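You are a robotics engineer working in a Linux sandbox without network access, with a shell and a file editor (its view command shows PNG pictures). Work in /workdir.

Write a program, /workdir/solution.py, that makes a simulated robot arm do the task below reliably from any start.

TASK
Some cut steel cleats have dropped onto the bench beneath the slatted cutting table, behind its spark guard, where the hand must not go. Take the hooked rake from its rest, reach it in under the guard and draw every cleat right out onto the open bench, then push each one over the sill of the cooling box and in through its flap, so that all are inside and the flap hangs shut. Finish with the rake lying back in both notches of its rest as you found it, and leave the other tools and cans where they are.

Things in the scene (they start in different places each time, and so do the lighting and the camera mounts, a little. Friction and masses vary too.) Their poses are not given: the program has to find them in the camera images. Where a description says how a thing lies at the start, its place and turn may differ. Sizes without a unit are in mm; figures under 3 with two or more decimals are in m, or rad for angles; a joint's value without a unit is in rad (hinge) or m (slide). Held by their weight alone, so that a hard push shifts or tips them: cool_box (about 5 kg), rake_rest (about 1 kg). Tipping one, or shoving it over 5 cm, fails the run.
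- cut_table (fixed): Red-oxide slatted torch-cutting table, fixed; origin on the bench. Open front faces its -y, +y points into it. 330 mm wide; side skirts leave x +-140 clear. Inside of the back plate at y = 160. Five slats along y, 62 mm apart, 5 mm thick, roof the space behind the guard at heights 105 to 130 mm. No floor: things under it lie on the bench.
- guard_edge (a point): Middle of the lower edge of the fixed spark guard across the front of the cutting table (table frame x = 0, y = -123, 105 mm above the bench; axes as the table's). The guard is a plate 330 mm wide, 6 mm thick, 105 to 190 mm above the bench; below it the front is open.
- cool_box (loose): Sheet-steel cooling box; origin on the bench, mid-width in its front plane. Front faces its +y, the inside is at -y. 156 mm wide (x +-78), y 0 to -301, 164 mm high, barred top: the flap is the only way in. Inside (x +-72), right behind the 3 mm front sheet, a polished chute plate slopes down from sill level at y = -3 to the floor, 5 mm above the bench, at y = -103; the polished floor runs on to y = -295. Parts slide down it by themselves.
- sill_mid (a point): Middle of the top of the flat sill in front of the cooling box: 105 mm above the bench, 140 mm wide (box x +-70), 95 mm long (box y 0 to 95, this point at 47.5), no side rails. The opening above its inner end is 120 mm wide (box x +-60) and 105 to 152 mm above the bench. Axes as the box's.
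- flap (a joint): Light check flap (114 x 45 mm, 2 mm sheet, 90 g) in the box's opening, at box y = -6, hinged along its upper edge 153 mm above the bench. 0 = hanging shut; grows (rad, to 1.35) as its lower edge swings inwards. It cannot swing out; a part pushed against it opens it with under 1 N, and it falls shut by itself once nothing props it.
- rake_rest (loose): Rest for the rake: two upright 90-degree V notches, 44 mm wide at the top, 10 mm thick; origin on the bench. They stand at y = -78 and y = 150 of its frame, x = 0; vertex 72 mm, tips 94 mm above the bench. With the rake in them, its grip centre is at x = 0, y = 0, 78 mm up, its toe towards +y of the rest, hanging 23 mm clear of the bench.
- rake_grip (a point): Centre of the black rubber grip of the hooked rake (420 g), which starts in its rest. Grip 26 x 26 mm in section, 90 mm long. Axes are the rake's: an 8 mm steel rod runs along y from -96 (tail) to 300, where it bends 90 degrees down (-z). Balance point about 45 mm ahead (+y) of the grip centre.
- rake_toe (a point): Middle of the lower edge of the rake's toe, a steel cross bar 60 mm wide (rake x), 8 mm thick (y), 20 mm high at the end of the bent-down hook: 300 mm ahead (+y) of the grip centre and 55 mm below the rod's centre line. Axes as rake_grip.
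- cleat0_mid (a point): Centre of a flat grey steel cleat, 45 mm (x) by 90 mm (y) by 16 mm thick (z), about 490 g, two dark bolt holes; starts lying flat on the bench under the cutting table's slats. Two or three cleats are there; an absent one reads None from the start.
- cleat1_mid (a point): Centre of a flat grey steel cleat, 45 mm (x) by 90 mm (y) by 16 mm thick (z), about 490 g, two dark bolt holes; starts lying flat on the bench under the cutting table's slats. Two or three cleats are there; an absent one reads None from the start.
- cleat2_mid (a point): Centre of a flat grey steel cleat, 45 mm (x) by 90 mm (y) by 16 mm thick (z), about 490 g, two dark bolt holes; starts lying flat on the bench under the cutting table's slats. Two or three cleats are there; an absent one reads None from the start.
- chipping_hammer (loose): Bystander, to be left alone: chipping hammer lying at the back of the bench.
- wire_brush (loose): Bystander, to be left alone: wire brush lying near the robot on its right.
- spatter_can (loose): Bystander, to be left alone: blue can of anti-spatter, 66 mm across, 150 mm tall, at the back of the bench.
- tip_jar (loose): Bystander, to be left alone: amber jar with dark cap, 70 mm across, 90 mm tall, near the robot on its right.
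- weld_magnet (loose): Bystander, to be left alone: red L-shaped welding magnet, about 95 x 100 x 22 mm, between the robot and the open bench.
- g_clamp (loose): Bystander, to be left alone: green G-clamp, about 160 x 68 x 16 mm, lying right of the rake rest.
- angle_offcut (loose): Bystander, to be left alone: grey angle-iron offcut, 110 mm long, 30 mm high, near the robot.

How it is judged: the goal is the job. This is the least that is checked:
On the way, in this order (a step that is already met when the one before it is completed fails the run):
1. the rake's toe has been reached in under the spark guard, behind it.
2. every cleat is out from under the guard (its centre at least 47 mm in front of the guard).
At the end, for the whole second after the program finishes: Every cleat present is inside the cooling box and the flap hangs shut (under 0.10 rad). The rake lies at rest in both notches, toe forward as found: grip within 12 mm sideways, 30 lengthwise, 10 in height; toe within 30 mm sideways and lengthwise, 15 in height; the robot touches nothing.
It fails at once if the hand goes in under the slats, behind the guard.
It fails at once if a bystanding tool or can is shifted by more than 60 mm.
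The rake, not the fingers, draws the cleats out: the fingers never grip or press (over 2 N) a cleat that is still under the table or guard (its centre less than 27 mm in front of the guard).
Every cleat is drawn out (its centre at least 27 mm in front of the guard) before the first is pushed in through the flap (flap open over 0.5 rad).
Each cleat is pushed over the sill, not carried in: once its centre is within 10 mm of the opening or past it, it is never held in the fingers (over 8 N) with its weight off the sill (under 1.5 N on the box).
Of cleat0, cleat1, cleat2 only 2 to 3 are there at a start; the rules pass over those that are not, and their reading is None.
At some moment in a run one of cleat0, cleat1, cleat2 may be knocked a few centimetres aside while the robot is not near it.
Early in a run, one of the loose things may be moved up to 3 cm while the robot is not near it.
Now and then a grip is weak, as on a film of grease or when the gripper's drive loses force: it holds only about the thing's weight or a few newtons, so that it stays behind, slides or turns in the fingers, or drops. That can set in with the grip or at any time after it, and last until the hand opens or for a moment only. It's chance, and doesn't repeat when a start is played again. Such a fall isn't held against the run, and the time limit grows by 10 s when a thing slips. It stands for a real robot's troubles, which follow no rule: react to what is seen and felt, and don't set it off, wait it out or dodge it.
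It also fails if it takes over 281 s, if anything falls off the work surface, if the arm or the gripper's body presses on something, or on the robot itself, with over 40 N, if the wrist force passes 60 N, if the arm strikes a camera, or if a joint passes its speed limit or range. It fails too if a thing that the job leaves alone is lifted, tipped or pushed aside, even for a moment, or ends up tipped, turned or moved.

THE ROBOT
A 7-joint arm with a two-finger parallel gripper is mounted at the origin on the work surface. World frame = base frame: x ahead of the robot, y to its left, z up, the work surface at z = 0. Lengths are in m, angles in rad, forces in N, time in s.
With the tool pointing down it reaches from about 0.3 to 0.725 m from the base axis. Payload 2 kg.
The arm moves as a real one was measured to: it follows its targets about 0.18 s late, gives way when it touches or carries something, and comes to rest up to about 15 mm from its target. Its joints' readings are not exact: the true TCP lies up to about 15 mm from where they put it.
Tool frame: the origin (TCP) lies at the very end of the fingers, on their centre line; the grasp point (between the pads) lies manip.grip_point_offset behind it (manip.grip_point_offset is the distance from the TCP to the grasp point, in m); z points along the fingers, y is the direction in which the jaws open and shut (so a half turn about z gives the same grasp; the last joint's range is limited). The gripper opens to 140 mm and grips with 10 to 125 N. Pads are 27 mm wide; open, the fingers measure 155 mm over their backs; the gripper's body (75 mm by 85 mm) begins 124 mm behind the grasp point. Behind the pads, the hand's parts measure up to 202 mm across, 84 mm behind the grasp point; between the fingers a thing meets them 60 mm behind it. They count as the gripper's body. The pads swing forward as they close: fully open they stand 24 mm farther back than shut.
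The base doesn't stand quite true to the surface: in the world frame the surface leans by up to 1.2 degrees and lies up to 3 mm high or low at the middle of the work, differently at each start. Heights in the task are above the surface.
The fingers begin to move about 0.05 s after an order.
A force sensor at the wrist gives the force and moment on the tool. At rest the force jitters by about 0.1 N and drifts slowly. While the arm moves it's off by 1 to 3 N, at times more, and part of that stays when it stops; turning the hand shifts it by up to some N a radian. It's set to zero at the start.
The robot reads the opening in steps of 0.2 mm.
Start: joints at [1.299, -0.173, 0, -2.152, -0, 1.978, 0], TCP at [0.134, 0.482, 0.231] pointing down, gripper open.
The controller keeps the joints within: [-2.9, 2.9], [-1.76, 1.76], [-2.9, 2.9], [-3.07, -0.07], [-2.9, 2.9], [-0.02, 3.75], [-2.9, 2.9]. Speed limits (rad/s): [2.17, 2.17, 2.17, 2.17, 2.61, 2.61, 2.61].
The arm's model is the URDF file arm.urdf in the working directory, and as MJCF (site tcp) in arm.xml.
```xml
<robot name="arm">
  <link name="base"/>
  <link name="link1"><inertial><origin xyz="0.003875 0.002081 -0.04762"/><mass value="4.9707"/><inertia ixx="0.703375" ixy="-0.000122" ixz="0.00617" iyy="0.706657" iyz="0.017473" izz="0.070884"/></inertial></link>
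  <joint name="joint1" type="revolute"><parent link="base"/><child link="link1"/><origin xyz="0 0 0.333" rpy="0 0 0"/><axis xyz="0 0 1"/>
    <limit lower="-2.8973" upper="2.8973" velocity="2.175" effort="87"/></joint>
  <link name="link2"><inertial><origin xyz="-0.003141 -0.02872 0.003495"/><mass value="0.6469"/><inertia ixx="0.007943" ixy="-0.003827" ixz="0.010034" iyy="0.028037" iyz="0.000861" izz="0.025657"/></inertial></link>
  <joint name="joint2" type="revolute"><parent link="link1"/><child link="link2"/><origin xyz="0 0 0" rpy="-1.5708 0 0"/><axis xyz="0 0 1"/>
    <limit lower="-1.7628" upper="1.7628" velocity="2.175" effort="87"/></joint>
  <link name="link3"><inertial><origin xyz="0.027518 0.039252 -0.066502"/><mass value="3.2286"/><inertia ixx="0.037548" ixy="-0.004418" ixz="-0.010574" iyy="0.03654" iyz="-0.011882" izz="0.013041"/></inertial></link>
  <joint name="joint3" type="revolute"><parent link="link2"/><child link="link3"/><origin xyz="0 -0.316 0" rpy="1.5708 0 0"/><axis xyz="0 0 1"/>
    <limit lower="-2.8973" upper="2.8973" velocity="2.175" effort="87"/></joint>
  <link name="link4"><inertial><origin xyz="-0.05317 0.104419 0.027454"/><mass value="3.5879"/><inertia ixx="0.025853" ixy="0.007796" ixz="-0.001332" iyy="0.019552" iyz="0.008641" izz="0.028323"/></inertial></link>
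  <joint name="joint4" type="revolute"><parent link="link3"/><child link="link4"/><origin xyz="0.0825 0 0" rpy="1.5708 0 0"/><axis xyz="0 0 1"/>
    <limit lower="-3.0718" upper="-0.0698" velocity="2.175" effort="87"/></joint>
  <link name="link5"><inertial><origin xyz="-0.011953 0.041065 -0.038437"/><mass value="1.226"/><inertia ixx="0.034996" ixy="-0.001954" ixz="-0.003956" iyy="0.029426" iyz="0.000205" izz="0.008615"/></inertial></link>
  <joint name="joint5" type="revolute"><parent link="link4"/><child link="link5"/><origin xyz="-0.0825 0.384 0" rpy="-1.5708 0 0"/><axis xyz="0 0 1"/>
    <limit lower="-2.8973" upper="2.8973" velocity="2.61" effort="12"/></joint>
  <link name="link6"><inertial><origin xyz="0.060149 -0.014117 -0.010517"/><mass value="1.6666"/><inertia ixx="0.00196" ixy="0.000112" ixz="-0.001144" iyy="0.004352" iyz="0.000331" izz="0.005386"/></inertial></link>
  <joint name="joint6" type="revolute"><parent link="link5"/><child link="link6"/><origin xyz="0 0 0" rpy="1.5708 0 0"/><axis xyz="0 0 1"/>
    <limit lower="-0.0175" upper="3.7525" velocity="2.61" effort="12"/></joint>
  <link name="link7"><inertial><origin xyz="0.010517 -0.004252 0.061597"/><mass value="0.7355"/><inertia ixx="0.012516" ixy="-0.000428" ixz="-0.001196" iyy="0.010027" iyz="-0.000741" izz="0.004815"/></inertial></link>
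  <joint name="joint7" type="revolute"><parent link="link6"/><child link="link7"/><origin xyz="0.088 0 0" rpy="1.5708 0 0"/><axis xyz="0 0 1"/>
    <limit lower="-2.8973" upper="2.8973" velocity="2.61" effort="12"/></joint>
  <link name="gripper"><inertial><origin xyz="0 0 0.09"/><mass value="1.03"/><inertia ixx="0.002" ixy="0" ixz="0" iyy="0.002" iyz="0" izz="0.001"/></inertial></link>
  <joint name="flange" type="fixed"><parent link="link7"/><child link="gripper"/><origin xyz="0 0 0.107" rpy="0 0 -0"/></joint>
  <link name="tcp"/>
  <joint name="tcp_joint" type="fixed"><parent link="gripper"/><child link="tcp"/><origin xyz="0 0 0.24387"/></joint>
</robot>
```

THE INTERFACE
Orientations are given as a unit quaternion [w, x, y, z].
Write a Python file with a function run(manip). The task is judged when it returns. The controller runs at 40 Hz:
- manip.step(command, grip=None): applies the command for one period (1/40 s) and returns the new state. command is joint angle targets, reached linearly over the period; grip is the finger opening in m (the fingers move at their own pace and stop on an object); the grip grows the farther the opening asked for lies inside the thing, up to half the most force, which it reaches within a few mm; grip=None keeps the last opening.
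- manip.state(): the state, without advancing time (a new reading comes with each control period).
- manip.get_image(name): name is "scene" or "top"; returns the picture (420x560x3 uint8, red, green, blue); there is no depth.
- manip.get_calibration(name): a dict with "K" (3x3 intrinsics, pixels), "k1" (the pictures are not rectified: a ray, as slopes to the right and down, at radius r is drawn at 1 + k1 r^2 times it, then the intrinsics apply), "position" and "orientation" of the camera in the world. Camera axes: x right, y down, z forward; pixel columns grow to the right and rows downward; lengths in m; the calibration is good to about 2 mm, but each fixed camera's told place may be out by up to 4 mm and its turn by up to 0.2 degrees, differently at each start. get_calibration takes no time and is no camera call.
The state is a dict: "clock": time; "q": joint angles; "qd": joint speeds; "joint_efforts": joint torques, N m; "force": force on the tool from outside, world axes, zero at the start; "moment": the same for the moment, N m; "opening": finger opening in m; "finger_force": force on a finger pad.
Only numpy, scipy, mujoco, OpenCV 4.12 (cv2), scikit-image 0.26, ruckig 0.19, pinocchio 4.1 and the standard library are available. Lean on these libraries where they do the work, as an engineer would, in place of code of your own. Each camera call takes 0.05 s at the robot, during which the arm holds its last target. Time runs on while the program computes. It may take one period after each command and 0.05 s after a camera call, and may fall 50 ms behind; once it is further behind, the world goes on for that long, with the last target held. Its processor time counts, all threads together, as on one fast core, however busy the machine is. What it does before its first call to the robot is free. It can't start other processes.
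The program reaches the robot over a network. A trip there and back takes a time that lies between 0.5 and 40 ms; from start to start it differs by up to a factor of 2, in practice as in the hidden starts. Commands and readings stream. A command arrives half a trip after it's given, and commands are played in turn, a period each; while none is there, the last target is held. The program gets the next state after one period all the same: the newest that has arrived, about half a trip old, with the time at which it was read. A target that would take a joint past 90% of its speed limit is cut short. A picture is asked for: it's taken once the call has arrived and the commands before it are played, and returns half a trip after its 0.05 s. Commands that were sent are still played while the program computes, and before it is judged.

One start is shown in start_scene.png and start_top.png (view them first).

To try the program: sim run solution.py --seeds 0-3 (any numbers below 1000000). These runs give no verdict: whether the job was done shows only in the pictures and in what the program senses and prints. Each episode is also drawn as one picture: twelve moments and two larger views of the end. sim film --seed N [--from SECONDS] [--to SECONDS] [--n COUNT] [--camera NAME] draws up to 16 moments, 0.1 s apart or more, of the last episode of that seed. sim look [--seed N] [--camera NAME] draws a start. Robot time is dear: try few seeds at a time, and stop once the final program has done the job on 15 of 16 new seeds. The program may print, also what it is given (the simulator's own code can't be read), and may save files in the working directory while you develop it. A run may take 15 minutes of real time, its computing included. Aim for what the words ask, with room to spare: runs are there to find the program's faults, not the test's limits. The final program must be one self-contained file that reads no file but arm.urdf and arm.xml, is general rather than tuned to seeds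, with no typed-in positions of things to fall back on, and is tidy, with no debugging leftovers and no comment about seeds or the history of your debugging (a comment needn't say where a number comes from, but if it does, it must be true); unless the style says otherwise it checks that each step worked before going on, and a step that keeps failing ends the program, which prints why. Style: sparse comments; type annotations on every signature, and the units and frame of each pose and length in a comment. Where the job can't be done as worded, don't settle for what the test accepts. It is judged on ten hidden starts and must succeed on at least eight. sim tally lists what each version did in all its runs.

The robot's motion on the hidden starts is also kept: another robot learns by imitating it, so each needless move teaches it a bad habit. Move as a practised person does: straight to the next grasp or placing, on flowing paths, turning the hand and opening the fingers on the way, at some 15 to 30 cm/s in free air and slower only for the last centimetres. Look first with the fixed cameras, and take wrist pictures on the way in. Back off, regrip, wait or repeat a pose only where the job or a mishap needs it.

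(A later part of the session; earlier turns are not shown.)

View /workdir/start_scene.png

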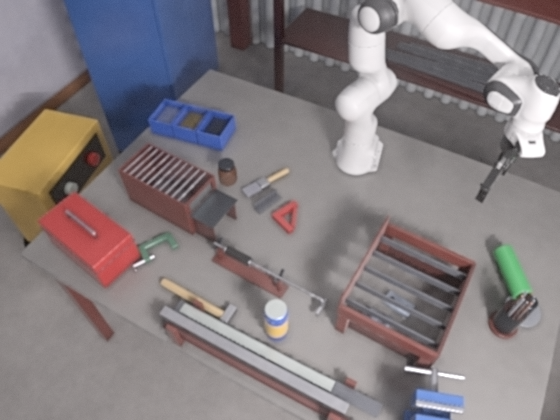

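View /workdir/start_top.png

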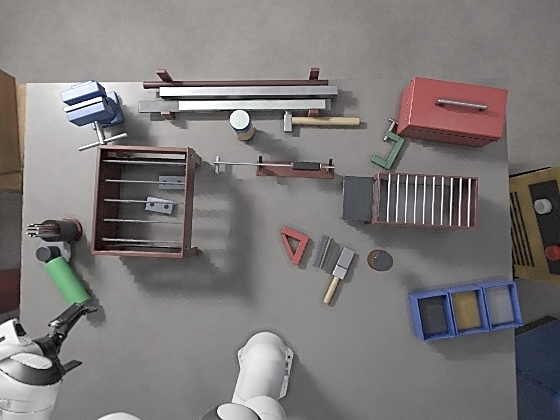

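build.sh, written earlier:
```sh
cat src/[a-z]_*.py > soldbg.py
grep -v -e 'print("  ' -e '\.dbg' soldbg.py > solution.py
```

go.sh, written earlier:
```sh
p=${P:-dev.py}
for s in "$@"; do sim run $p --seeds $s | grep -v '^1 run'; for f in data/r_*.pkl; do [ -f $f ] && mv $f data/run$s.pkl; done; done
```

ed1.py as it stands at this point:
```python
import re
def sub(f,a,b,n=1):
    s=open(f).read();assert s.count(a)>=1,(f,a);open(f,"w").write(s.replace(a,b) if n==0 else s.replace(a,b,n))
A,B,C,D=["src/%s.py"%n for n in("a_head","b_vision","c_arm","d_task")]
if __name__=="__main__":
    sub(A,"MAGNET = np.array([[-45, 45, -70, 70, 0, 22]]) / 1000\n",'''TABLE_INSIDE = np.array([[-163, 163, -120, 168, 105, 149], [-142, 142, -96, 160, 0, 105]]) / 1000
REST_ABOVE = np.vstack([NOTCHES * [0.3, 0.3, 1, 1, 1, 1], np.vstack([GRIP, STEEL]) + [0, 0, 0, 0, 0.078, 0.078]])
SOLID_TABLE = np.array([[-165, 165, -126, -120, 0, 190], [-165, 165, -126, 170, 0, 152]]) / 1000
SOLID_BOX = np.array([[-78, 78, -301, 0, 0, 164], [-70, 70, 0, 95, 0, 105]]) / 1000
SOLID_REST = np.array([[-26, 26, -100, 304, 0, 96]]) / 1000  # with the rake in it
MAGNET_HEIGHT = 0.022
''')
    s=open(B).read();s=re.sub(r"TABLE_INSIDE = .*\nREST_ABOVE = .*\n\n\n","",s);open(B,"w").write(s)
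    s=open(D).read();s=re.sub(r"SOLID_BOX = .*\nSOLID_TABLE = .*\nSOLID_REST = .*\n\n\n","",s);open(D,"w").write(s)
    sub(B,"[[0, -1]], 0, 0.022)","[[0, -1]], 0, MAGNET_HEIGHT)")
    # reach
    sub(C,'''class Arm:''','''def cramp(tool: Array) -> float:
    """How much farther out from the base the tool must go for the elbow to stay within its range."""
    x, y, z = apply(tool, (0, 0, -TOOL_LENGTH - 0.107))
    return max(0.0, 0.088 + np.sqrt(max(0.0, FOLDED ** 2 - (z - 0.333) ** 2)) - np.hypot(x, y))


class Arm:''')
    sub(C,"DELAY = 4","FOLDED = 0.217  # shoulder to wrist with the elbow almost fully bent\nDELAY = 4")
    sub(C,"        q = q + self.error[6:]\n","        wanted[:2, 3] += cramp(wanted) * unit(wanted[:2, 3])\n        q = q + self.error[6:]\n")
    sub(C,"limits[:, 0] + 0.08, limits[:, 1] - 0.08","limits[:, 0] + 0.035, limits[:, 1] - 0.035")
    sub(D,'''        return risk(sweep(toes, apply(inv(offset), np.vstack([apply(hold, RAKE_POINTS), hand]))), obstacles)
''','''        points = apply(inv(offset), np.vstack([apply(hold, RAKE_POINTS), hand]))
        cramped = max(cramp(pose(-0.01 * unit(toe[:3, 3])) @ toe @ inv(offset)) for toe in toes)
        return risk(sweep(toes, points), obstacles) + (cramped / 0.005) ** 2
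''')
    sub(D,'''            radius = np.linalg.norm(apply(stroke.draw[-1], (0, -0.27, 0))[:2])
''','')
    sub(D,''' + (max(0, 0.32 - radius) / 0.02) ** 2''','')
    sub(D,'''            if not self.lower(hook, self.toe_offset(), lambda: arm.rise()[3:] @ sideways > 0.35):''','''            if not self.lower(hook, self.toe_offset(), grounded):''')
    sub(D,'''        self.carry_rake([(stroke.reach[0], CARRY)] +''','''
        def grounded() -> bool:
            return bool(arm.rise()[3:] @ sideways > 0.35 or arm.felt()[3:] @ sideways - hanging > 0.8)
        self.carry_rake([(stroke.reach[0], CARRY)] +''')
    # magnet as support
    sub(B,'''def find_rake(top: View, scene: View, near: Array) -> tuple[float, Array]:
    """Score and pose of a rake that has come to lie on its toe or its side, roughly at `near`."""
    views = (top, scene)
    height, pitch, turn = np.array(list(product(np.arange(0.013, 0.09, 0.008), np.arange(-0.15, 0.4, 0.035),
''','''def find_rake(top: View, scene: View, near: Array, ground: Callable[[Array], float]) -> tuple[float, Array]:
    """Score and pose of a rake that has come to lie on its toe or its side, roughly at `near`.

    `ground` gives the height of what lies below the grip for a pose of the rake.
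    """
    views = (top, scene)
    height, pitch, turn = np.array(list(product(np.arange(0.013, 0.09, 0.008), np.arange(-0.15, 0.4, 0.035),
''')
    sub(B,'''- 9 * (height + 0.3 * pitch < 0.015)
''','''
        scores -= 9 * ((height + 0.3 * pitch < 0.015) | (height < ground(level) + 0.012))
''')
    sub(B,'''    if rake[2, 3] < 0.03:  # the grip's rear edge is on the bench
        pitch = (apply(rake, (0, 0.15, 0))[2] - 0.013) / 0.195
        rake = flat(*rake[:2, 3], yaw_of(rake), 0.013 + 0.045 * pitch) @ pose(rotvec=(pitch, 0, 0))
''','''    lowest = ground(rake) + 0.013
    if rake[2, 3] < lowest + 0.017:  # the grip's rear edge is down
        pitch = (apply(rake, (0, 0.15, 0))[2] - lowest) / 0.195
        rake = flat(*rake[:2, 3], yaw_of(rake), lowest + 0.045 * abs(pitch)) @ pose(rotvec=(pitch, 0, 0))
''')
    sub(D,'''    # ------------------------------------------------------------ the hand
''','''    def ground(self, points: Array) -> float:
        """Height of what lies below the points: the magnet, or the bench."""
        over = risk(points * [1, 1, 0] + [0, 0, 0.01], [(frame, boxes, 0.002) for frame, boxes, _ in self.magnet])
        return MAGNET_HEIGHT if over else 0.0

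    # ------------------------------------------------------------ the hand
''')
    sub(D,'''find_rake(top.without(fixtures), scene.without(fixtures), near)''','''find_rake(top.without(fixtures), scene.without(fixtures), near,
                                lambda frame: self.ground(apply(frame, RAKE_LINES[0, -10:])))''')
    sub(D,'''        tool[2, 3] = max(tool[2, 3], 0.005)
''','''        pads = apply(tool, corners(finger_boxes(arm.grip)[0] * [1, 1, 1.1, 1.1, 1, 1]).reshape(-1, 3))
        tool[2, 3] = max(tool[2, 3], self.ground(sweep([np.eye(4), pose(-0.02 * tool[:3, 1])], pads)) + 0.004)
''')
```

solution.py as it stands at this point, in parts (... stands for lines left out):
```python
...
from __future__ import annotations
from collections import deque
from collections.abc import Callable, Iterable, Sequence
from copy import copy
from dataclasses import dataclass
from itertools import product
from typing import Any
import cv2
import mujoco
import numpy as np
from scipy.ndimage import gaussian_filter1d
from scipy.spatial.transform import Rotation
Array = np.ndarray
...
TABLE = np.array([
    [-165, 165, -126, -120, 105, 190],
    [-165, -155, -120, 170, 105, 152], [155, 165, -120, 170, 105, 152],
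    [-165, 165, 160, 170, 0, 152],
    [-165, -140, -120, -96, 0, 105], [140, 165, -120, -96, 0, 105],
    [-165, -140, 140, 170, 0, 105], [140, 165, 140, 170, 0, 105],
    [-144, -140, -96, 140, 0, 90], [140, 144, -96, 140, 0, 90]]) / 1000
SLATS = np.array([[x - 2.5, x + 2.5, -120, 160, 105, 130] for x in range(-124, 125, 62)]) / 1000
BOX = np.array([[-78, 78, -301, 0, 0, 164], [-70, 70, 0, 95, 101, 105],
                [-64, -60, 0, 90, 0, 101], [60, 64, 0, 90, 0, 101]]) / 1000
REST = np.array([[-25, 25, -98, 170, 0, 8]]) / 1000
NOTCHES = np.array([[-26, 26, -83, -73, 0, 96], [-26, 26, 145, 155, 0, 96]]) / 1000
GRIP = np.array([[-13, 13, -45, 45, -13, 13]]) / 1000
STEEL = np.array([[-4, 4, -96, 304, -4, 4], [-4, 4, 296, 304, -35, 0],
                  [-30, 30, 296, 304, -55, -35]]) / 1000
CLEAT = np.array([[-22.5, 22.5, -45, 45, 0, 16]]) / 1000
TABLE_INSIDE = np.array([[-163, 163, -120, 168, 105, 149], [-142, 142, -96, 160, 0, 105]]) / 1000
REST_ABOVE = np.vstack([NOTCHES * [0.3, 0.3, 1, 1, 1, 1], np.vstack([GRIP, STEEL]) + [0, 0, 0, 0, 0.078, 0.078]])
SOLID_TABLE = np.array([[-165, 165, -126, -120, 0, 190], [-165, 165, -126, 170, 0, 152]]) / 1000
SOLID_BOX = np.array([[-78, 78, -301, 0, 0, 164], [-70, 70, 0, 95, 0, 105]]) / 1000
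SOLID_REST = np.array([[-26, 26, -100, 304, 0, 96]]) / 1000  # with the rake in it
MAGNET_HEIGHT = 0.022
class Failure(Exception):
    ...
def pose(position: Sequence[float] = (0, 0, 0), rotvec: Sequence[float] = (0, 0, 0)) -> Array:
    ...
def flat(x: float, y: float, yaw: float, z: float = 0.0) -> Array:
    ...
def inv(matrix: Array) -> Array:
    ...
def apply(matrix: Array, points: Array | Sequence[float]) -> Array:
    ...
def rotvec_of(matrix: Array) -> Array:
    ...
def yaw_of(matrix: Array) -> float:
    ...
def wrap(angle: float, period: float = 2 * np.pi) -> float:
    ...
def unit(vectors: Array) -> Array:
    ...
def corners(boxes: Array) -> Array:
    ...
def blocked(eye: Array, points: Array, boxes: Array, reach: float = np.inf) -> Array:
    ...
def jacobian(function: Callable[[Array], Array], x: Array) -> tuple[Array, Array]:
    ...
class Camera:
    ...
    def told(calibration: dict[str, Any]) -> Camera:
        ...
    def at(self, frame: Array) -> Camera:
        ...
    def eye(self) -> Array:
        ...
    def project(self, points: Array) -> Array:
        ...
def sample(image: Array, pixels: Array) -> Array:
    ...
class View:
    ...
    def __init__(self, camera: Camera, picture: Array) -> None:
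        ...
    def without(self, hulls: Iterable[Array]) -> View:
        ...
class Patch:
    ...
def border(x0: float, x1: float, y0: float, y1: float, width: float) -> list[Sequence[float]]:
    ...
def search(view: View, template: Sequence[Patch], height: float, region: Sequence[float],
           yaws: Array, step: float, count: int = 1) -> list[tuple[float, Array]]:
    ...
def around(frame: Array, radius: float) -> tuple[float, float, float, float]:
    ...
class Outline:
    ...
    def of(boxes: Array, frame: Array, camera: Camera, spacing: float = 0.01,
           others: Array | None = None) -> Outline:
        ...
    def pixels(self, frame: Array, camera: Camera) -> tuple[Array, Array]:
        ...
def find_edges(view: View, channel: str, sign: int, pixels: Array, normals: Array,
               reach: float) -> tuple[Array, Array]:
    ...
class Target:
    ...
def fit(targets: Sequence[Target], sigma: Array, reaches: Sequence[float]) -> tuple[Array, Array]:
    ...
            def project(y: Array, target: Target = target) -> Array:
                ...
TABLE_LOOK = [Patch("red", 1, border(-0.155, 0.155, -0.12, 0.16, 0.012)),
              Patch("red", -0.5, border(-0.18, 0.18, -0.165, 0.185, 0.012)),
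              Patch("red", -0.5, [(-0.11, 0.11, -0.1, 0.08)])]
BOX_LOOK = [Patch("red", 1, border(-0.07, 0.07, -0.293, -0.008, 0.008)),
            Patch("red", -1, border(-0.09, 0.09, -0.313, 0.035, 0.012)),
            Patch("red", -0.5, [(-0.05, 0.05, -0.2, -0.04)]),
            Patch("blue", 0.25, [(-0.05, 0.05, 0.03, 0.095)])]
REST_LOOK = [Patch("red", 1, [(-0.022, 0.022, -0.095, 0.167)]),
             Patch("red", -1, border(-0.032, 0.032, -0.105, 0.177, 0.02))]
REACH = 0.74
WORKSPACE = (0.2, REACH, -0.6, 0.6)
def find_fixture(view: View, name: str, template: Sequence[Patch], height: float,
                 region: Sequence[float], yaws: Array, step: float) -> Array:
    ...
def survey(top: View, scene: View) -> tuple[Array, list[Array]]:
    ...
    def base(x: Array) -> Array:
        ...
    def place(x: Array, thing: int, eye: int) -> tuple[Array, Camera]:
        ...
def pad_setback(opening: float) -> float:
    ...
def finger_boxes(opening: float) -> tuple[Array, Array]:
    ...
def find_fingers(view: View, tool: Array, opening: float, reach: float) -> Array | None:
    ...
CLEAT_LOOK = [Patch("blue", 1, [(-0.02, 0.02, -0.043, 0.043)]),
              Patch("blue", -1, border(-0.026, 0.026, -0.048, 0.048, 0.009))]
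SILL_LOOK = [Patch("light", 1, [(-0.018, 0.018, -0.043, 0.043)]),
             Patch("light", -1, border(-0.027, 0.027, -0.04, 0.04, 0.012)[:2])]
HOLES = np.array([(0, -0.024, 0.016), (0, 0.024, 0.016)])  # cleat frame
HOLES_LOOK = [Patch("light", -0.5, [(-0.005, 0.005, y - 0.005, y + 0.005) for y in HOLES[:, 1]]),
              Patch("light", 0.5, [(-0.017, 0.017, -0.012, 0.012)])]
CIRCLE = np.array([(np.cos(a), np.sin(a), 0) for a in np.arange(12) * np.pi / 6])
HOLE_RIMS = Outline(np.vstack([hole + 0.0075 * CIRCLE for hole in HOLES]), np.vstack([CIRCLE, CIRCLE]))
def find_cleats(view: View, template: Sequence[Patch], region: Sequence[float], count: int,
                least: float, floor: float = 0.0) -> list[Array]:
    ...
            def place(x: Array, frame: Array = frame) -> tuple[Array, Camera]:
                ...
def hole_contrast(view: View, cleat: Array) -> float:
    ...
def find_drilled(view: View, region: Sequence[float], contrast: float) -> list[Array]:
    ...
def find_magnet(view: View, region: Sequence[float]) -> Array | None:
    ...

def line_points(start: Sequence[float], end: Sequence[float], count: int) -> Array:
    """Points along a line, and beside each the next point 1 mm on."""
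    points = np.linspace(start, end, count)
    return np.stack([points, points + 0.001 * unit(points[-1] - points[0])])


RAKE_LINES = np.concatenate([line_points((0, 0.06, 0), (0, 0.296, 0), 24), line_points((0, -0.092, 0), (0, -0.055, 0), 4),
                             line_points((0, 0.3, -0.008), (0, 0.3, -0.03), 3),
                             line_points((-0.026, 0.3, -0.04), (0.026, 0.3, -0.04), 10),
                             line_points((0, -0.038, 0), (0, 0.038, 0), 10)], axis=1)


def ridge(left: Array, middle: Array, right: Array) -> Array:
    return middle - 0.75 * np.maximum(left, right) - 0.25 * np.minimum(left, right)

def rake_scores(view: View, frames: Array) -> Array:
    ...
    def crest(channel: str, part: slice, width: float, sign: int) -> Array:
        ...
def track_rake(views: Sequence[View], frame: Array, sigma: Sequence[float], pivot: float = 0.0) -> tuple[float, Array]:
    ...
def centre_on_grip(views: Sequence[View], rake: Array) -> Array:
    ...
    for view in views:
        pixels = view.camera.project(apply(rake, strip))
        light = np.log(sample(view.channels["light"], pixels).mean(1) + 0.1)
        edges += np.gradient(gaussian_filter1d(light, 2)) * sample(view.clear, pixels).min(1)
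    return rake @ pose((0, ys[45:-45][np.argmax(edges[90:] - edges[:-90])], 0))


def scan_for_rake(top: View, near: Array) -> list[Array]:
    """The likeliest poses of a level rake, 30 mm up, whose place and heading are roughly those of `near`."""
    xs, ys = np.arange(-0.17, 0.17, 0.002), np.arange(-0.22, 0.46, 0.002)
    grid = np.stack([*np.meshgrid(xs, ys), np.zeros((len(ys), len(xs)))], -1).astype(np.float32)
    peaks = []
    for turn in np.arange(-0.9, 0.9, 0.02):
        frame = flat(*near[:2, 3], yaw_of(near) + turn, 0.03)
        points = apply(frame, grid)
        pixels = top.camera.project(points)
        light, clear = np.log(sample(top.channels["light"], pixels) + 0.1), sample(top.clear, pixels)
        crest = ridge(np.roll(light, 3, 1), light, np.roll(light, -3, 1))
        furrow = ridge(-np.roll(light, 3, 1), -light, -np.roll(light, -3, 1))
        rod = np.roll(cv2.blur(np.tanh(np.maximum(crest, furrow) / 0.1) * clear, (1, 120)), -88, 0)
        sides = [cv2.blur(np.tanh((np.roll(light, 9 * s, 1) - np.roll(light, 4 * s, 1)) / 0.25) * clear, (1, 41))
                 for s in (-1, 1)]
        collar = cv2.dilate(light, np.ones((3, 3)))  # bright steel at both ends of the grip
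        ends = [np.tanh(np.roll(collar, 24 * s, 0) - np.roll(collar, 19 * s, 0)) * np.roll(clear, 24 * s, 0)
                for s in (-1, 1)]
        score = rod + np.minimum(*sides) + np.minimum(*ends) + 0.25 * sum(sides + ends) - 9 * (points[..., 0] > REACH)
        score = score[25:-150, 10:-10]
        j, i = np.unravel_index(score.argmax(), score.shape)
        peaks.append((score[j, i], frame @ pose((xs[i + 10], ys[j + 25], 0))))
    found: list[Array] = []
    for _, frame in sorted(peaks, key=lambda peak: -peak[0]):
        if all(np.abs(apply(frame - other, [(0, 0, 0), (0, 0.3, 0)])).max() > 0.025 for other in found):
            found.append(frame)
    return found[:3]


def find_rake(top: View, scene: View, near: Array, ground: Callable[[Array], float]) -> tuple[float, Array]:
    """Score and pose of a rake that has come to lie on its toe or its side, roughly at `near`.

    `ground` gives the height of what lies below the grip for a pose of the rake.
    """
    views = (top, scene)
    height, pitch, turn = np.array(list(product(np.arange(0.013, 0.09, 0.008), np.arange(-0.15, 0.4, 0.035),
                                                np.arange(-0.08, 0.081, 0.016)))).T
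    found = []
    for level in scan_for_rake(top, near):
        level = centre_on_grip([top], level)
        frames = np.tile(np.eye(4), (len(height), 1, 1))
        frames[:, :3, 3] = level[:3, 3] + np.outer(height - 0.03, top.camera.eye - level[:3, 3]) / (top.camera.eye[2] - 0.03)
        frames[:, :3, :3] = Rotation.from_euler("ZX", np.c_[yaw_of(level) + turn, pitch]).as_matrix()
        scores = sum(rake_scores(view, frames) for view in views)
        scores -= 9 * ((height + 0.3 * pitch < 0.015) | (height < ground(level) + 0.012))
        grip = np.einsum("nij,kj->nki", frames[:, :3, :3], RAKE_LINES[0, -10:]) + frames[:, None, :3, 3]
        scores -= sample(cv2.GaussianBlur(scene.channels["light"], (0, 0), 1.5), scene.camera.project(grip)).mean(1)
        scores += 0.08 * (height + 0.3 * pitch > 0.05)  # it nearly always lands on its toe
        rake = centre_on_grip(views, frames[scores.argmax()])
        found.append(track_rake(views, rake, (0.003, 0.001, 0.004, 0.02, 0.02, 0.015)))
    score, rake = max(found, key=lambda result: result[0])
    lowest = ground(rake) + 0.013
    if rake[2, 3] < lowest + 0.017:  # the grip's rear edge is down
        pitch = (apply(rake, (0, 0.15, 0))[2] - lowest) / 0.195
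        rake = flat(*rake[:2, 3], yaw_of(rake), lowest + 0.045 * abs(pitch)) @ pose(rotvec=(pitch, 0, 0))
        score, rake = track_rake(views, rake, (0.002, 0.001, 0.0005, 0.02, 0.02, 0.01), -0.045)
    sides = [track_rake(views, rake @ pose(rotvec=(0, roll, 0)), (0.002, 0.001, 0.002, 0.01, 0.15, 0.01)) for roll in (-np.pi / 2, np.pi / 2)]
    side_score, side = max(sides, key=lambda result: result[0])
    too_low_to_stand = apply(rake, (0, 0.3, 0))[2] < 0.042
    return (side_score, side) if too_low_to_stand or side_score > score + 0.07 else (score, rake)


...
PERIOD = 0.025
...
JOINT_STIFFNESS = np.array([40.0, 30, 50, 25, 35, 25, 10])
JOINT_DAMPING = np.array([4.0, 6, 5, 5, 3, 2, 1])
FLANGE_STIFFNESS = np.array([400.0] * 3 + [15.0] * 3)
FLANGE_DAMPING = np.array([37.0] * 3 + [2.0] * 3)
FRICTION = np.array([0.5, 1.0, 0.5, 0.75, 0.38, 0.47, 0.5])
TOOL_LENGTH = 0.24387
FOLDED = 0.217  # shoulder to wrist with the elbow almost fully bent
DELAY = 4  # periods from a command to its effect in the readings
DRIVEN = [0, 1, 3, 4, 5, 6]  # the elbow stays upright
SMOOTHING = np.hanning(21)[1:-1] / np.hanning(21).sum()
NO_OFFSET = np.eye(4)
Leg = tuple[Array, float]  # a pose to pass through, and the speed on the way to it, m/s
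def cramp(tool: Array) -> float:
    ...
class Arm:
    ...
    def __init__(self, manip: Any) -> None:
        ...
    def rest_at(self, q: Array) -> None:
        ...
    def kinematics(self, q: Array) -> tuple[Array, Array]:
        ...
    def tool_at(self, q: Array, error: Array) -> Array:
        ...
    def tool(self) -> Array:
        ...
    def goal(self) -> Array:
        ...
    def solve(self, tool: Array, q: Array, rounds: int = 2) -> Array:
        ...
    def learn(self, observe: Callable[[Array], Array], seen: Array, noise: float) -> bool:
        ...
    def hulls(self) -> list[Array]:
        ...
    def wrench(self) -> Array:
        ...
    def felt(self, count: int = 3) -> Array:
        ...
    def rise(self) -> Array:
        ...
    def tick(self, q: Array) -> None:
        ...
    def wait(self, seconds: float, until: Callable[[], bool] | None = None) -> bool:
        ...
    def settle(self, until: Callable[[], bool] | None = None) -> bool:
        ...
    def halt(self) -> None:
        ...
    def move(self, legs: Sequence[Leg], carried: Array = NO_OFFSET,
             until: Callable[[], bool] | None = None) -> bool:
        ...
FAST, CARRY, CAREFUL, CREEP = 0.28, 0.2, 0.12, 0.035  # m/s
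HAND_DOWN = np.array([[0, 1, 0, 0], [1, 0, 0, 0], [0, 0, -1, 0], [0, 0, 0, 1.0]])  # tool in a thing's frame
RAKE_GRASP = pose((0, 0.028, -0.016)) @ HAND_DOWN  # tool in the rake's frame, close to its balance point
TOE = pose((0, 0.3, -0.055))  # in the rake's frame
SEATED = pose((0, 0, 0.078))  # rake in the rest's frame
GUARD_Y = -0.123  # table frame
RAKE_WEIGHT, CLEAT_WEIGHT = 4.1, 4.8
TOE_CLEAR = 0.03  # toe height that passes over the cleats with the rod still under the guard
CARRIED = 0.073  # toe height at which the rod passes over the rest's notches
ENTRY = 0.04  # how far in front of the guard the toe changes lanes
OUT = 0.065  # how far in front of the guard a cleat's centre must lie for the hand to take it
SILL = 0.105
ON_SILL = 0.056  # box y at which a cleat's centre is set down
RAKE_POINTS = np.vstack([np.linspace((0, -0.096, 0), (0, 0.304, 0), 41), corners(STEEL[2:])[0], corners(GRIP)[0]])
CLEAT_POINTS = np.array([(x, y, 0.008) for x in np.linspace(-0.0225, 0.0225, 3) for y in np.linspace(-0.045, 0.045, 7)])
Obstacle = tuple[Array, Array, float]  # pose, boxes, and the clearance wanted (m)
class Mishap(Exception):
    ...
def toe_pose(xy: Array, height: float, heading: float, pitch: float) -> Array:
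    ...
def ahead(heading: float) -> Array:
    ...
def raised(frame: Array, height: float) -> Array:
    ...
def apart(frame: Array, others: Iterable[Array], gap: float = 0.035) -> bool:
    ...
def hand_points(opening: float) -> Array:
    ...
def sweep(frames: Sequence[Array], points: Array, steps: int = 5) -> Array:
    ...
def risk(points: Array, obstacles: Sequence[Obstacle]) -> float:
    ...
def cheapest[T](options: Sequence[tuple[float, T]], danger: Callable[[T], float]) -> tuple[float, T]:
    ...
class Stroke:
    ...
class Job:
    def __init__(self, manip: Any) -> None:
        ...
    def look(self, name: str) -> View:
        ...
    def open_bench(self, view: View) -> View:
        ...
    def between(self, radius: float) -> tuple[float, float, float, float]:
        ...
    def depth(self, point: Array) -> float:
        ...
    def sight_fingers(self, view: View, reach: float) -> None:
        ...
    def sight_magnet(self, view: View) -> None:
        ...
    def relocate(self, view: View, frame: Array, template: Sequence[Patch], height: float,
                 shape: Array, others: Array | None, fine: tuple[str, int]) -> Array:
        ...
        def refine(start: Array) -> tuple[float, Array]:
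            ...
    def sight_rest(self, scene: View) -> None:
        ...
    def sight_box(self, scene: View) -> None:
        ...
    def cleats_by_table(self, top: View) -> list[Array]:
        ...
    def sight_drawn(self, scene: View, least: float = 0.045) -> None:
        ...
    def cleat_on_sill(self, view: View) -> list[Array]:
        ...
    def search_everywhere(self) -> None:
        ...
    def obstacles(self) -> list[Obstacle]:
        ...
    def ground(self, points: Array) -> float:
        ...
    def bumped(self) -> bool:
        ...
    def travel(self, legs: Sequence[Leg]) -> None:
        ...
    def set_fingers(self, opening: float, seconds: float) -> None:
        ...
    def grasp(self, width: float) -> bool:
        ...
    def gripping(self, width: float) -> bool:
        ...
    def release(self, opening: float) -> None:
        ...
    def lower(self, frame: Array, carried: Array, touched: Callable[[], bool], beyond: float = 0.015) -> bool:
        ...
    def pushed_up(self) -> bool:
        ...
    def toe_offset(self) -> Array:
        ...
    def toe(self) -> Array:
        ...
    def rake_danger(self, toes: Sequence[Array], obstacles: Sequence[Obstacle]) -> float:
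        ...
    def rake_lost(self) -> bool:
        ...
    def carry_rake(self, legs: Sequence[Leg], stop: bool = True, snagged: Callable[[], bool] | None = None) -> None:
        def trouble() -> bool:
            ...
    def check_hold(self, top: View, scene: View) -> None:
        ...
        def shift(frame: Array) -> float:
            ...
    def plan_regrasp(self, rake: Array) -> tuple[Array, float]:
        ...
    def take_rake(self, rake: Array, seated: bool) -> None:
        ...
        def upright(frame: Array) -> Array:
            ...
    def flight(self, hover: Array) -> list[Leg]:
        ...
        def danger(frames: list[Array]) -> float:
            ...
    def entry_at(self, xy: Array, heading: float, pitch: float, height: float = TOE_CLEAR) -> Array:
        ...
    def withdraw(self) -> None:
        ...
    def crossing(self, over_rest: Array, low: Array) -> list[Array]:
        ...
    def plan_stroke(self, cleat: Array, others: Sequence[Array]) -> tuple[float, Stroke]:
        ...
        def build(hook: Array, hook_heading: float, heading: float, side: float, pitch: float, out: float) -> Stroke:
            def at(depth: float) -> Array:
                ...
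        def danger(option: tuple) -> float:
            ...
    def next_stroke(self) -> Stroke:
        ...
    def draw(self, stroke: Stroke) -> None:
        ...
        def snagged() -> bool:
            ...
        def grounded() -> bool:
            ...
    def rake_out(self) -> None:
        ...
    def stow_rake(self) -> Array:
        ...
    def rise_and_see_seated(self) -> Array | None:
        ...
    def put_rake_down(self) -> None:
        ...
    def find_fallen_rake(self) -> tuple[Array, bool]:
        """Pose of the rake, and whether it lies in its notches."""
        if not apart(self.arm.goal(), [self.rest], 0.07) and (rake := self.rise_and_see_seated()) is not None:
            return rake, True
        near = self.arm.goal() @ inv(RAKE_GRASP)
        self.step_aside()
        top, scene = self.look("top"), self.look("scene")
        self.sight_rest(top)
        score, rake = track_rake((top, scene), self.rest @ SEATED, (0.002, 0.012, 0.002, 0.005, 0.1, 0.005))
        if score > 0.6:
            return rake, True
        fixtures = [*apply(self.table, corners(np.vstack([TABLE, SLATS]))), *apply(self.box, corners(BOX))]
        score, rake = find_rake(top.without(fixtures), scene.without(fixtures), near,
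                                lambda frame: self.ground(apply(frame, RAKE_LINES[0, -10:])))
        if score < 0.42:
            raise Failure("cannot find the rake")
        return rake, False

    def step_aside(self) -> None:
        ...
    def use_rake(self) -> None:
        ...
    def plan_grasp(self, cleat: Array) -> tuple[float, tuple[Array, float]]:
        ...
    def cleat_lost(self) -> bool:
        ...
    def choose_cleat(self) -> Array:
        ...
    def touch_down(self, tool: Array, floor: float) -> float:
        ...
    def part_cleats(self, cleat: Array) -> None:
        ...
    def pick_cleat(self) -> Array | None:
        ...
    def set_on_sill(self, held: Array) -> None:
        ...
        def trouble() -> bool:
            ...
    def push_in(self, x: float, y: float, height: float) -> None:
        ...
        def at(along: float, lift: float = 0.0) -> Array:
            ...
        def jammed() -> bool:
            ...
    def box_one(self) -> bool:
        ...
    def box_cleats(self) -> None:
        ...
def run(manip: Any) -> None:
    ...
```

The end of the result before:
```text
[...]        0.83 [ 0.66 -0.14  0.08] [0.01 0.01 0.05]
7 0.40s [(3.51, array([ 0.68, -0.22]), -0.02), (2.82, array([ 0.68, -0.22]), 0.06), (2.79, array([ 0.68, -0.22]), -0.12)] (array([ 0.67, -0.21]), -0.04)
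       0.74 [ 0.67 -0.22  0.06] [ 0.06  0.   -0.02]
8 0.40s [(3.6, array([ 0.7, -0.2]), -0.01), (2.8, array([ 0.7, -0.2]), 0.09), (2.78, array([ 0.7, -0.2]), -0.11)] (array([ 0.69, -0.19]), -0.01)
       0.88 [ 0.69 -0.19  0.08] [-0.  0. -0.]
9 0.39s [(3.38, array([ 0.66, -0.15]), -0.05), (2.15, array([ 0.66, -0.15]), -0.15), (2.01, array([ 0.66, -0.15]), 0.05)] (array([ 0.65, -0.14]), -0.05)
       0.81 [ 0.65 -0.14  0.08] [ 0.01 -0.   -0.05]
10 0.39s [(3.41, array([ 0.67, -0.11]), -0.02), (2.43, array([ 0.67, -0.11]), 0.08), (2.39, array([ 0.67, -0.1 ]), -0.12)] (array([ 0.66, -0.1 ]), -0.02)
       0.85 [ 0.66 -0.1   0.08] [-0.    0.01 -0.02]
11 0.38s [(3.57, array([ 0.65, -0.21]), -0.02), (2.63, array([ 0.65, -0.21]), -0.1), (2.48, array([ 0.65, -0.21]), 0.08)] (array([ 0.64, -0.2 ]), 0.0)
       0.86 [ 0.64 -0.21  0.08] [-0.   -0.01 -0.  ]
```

```bash
cd /workdir && cat > ed4.py <<'E'
from ed1 import *
s=open(B).read();i=s.index("    found: list[Array] = []\n    scan_for");j=s.index("def find_rake")
s=s[:i]+"    return max(peaks, key=lambda peak: peak[0])\n\n\n"+s[j:]
i=s.index("def find_rake")
s=s[:i]+'''def find_rake(top: View, scene: View, near: Array, ground: Callable[[Array], float]) -> Array | None:
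    """Pose of a rake that has come to lie on its toe or its side, roughly at `near`.

    `ground` gives the height of what lies below the grip for a pose of the rake.
    """
    views = (top, scene)
    score, level = scan_for_rake(top, near)
    print("  scan", round(score, 2))
    if score < 1.6:
        return None
    height, pitch, turn = np.array(list(product(np.arange(0.013, 0.09, 0.008), np.arange(-0.15, 0.4, 0.035),
                                                np.arange(-0.08, 0.081, 0.016)))).T
    ray = top.camera.eye - level[:3, 3]
    frames = np.tile(np.eye(4), (len(height), 1, 1))
    frames[:, :3, 3] = level[:3, 3] + np.outer(height - level[2, 3], ray / ray[2])
    frames[:, :3, :3] = Rotation.from_euler("ZX", np.c_[yaw_of(level) + turn, pitch]).as_matrix()
    grip = np.einsum("nij,kj->nki", frames[:, :3, :3], GRIP_LINE) + frames[:, None, :3, 3]
    scores = sum(rake_scores(view, frames) for view in views)
    scores -= sample(cv2.GaussianBlur(scene.channels["light"], (0, 0), 1.5), scene.camera.project(grip)).mean(1)
    scores -= 9 * ((height + 0.3 * pitch < 0.015) | (height < ground(level) + 0.012))
    scores += 0.08 * (height + 0.3 * pitch > 0.05)  # it nearly always lands on its toe
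    rake = centre_on_grip(views, frames[scores.argmax()])
    score, rake = track_rake(views, rake, (0.003, 0.001, 0.004, 0.02, 0.02, 0.015))
    lowest = ground(rake) + 0.013
    if rake[2, 3] < lowest + 0.017:  # the grip's rear edge is down
        slope = (apply(rake, (0, 0.15, 0))[2] - lowest) / 0.195
        rake = flat(*rake[:2, 3], yaw_of(rake), lowest + 0.045 * abs(slope)) @ pose(rotvec=(slope, 0, 0))
        score, rake = track_rake(views, rake, (0.002, 0.001, 0.0005, 0.02, 0.02, 0.01), -0.045)
    sides = [track_rake(views, rake @ pose(rotvec=(0, roll, 0)), (0.002, 0.001, 0.002, 0.01, 0.15, 0.01))
             for roll in (-np.pi / 2, np.pi / 2)]
    side_score, side = max(sides, key=lambda result: result[0])
    too_low_to_stand = apply(rake, (0, 0.3, 0))[2] < 0.042
    return side if too_low_to_stand or side_score > score + 0.07 else rake
'''
open(B,"w").write(s)
sub(B,'''near: Array) -> list[Array]:
    """The likeliest poses of a level rake''','''near: Array) -> tuple[float, Array]:
    """Best score and pose of a level rake''')
sub(B,'''RAKE_LINES = np.concatenate([line_points((0, 0.06, 0), (0, 0.296, 0), 24), line_points((0, -0.092, 0), (0, -0.055, 0), 4),
''','''RAKE_LINES = np.concatenate([line_points((0, 0.06, 0), (0, 0.296, 0), 24),
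                             line_points((0, -0.092, 0), (0, -0.055, 0), 4),
''')
sub(B,'''(0, 0.038, 0), 10)], axis=1)
''','''(0, 0.038, 0), 10)], axis=1)  # rake frame
GRIP_LINE = RAKE_LINES[0, -10:]
''')
sub(D,'''        score, rake = find_rake(top.without(fixtures), scene.without(fixtures), near,
                                lambda frame: self.ground(apply(frame, RAKE_LINES[0, -10:])))
        print("  fallen", round(score, 2), rake[:3, 3], rotvec_of(rake))
        if score < 0.42:
            raise Failure("cannot find the rake")
''','''        rake = find_rake(top.without(fixtures), scene.without(fixtures), near,
                         lambda frame: self.ground(apply(frame, GRIP_LINE)))
        if rake is None:
            raise Failure("cannot find the rake")
        print("  fallen", rake[:3, 3], rotvec_of(rake))
''')
E
python ed4.py; sh build.sh; P=fa.py sh go.sh 3
```

```text
seed 3: ran (80.51 s, 3.77 s of it while the program computed)
  peaks (forces smoothed over 0.04 s; joint_speed as a share of its limit): {'wrist_N': 21.13, 'joint_speed': 0.52}
  printed:
    5.5   grasp [  0.3  26.  -17.3]
    6.0   stroke 0.08 [-0.05, -0.05, -0.05] -0.21
    6.7 INJECT weak
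    8.1   hold 0.55 [ -1.  -10.5 -28.6]
    8.1 the rake shifted in the fingers; taking it up again
    13.1   scan 3.23
    13.4   fallen [ 0.488 -0.126  0.018] [0.117 0.016 0.269]
    17.1   grasp [-0.1 26.7 -9.8]
    18.1   stroke 0.08 [-0.05, -0.05, -0.05] -0.21
    19.4   hold 0.53 [-0.8  2.2  0.9]
    19.5   stroke 0.08 [-0.05, -0.05, -0.05] -0.21
    22.1   toe touch -2.4
    25.6   hold 0.51 [-0.7  2.5  5.7]
    25.7   stroke 0.58 [-0.05, -0.05, -0.05] -0.04
    28.7   toe touch -2.6
    29.7 INJECT drop
    30.4 the rake slipped; taking it up again
    33.5   scan 2.76
    33.9   fallen [ 0.322 -0.041  0.038] [ 0.07  -0.012 -0.02 ]
    38.0   grasp [ -0.4  27.4 -11.6]
    39.7   stroke 0.58 [-0.05, -0.05, -0.05] -0.04
    40.5   hold 0.54 [-2.   2.7 -3.6]
    40.6   stroke 0.22 [-0.05, -0.05, -0.05] -0.04
    42.6   toe touch 1.0
    45.3   hold 0.54 [1.2 4.5 5.9]
    48.5   stow [1.6 0.4 1. ]
    49.8   seated 0.51 [0.6 6.8 0.3]
    51.6   pick 0.0 [-0.1  0.8] 0.07
    53.0   touch 0.0
    54.8 INJECT drop
    55.5   sill [ 0.1 69.7 36.1]
    55.8 the cleat slipped; looking again
    57.6   on sill [0.05] []
    57.7   everywhere [(1.28, 0.66), (1.22, 0.62), (0.54, 0.0)]
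    59.6   pick 0.0 [0. 0.] 0.07
    60.8   touch 0.1
    63.7   sill [ 1.3 -2.1  0.2]
    66.4   drag [-0.01 -0.04 -0.04 -0.04  0.02  0.05  0.03 -0.    0.75  0.3   0.36  0.39  0.41  0.41  0.41  0.32  0.31  0.29 -0.12]
    68.4   pick 0.0 [0.1 0.8] 0.07
    69.8   touch 0.0
    72.5 INJECT drop
    72.7   sill [-2.  -2.2 13.7]
    72.9 the cleat slipped; looking again
    74.5   on sill [0.713] [(-0.00044608116149902344, array([-0.   ,  0.082,  0.105]))]
    74.6   everywhere [(0.51, 0.0)]
    77.9   drag [-0.01 -0.   -0.01  0.01  0.05  0.07  0.06  0.03  0.02  0.01 -0.   -0.02  0.07  0.33  0.32  0.41  0.43  0.42  0.35  0.36  0.31  0.06 -0.1 ]
    78.9   on sill [0.08] []
    78.9 done
seed 3 drawn, picture: /workdir/pics/film_28_3.png
```

View /workdir/pics/film_28_3.png

```bash
cd /workdir && sim tally | tail -3
```

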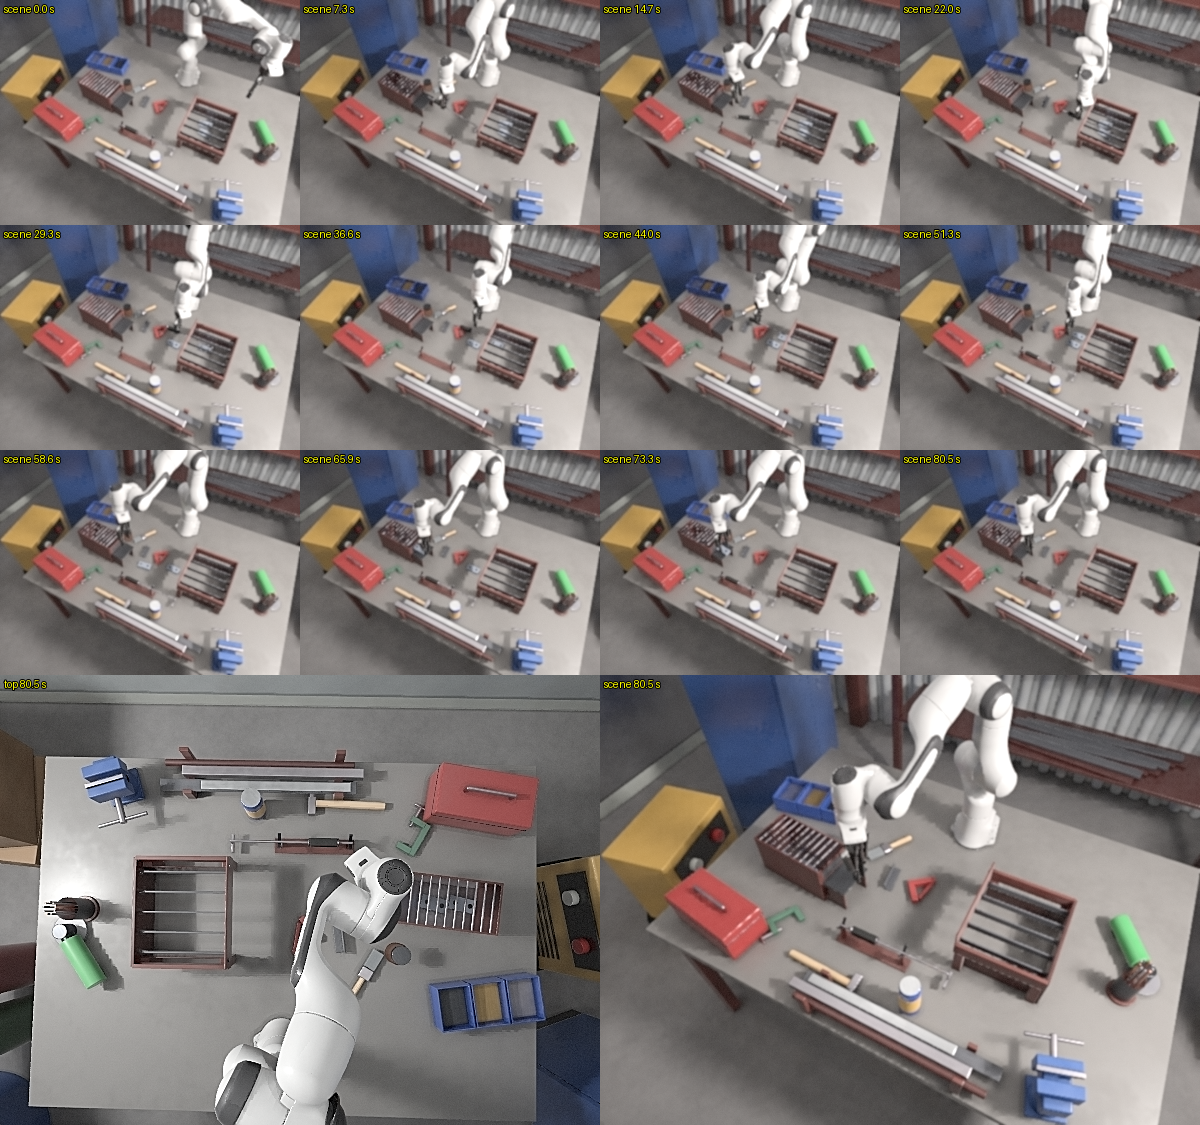

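```text
version 6, dev.py: 2 runs, on seeds 1,9; peak wrist force 15 N, highest fall 22 mm, largest shift of a thing to be left alone 0 mm
version 7, fa.py: 4 runs, on seeds 3; peak wrist force 25 N, highest fall 177 mm, largest shift of a thing to be left alone 15 mm
The program as it stands hasn't run.
```

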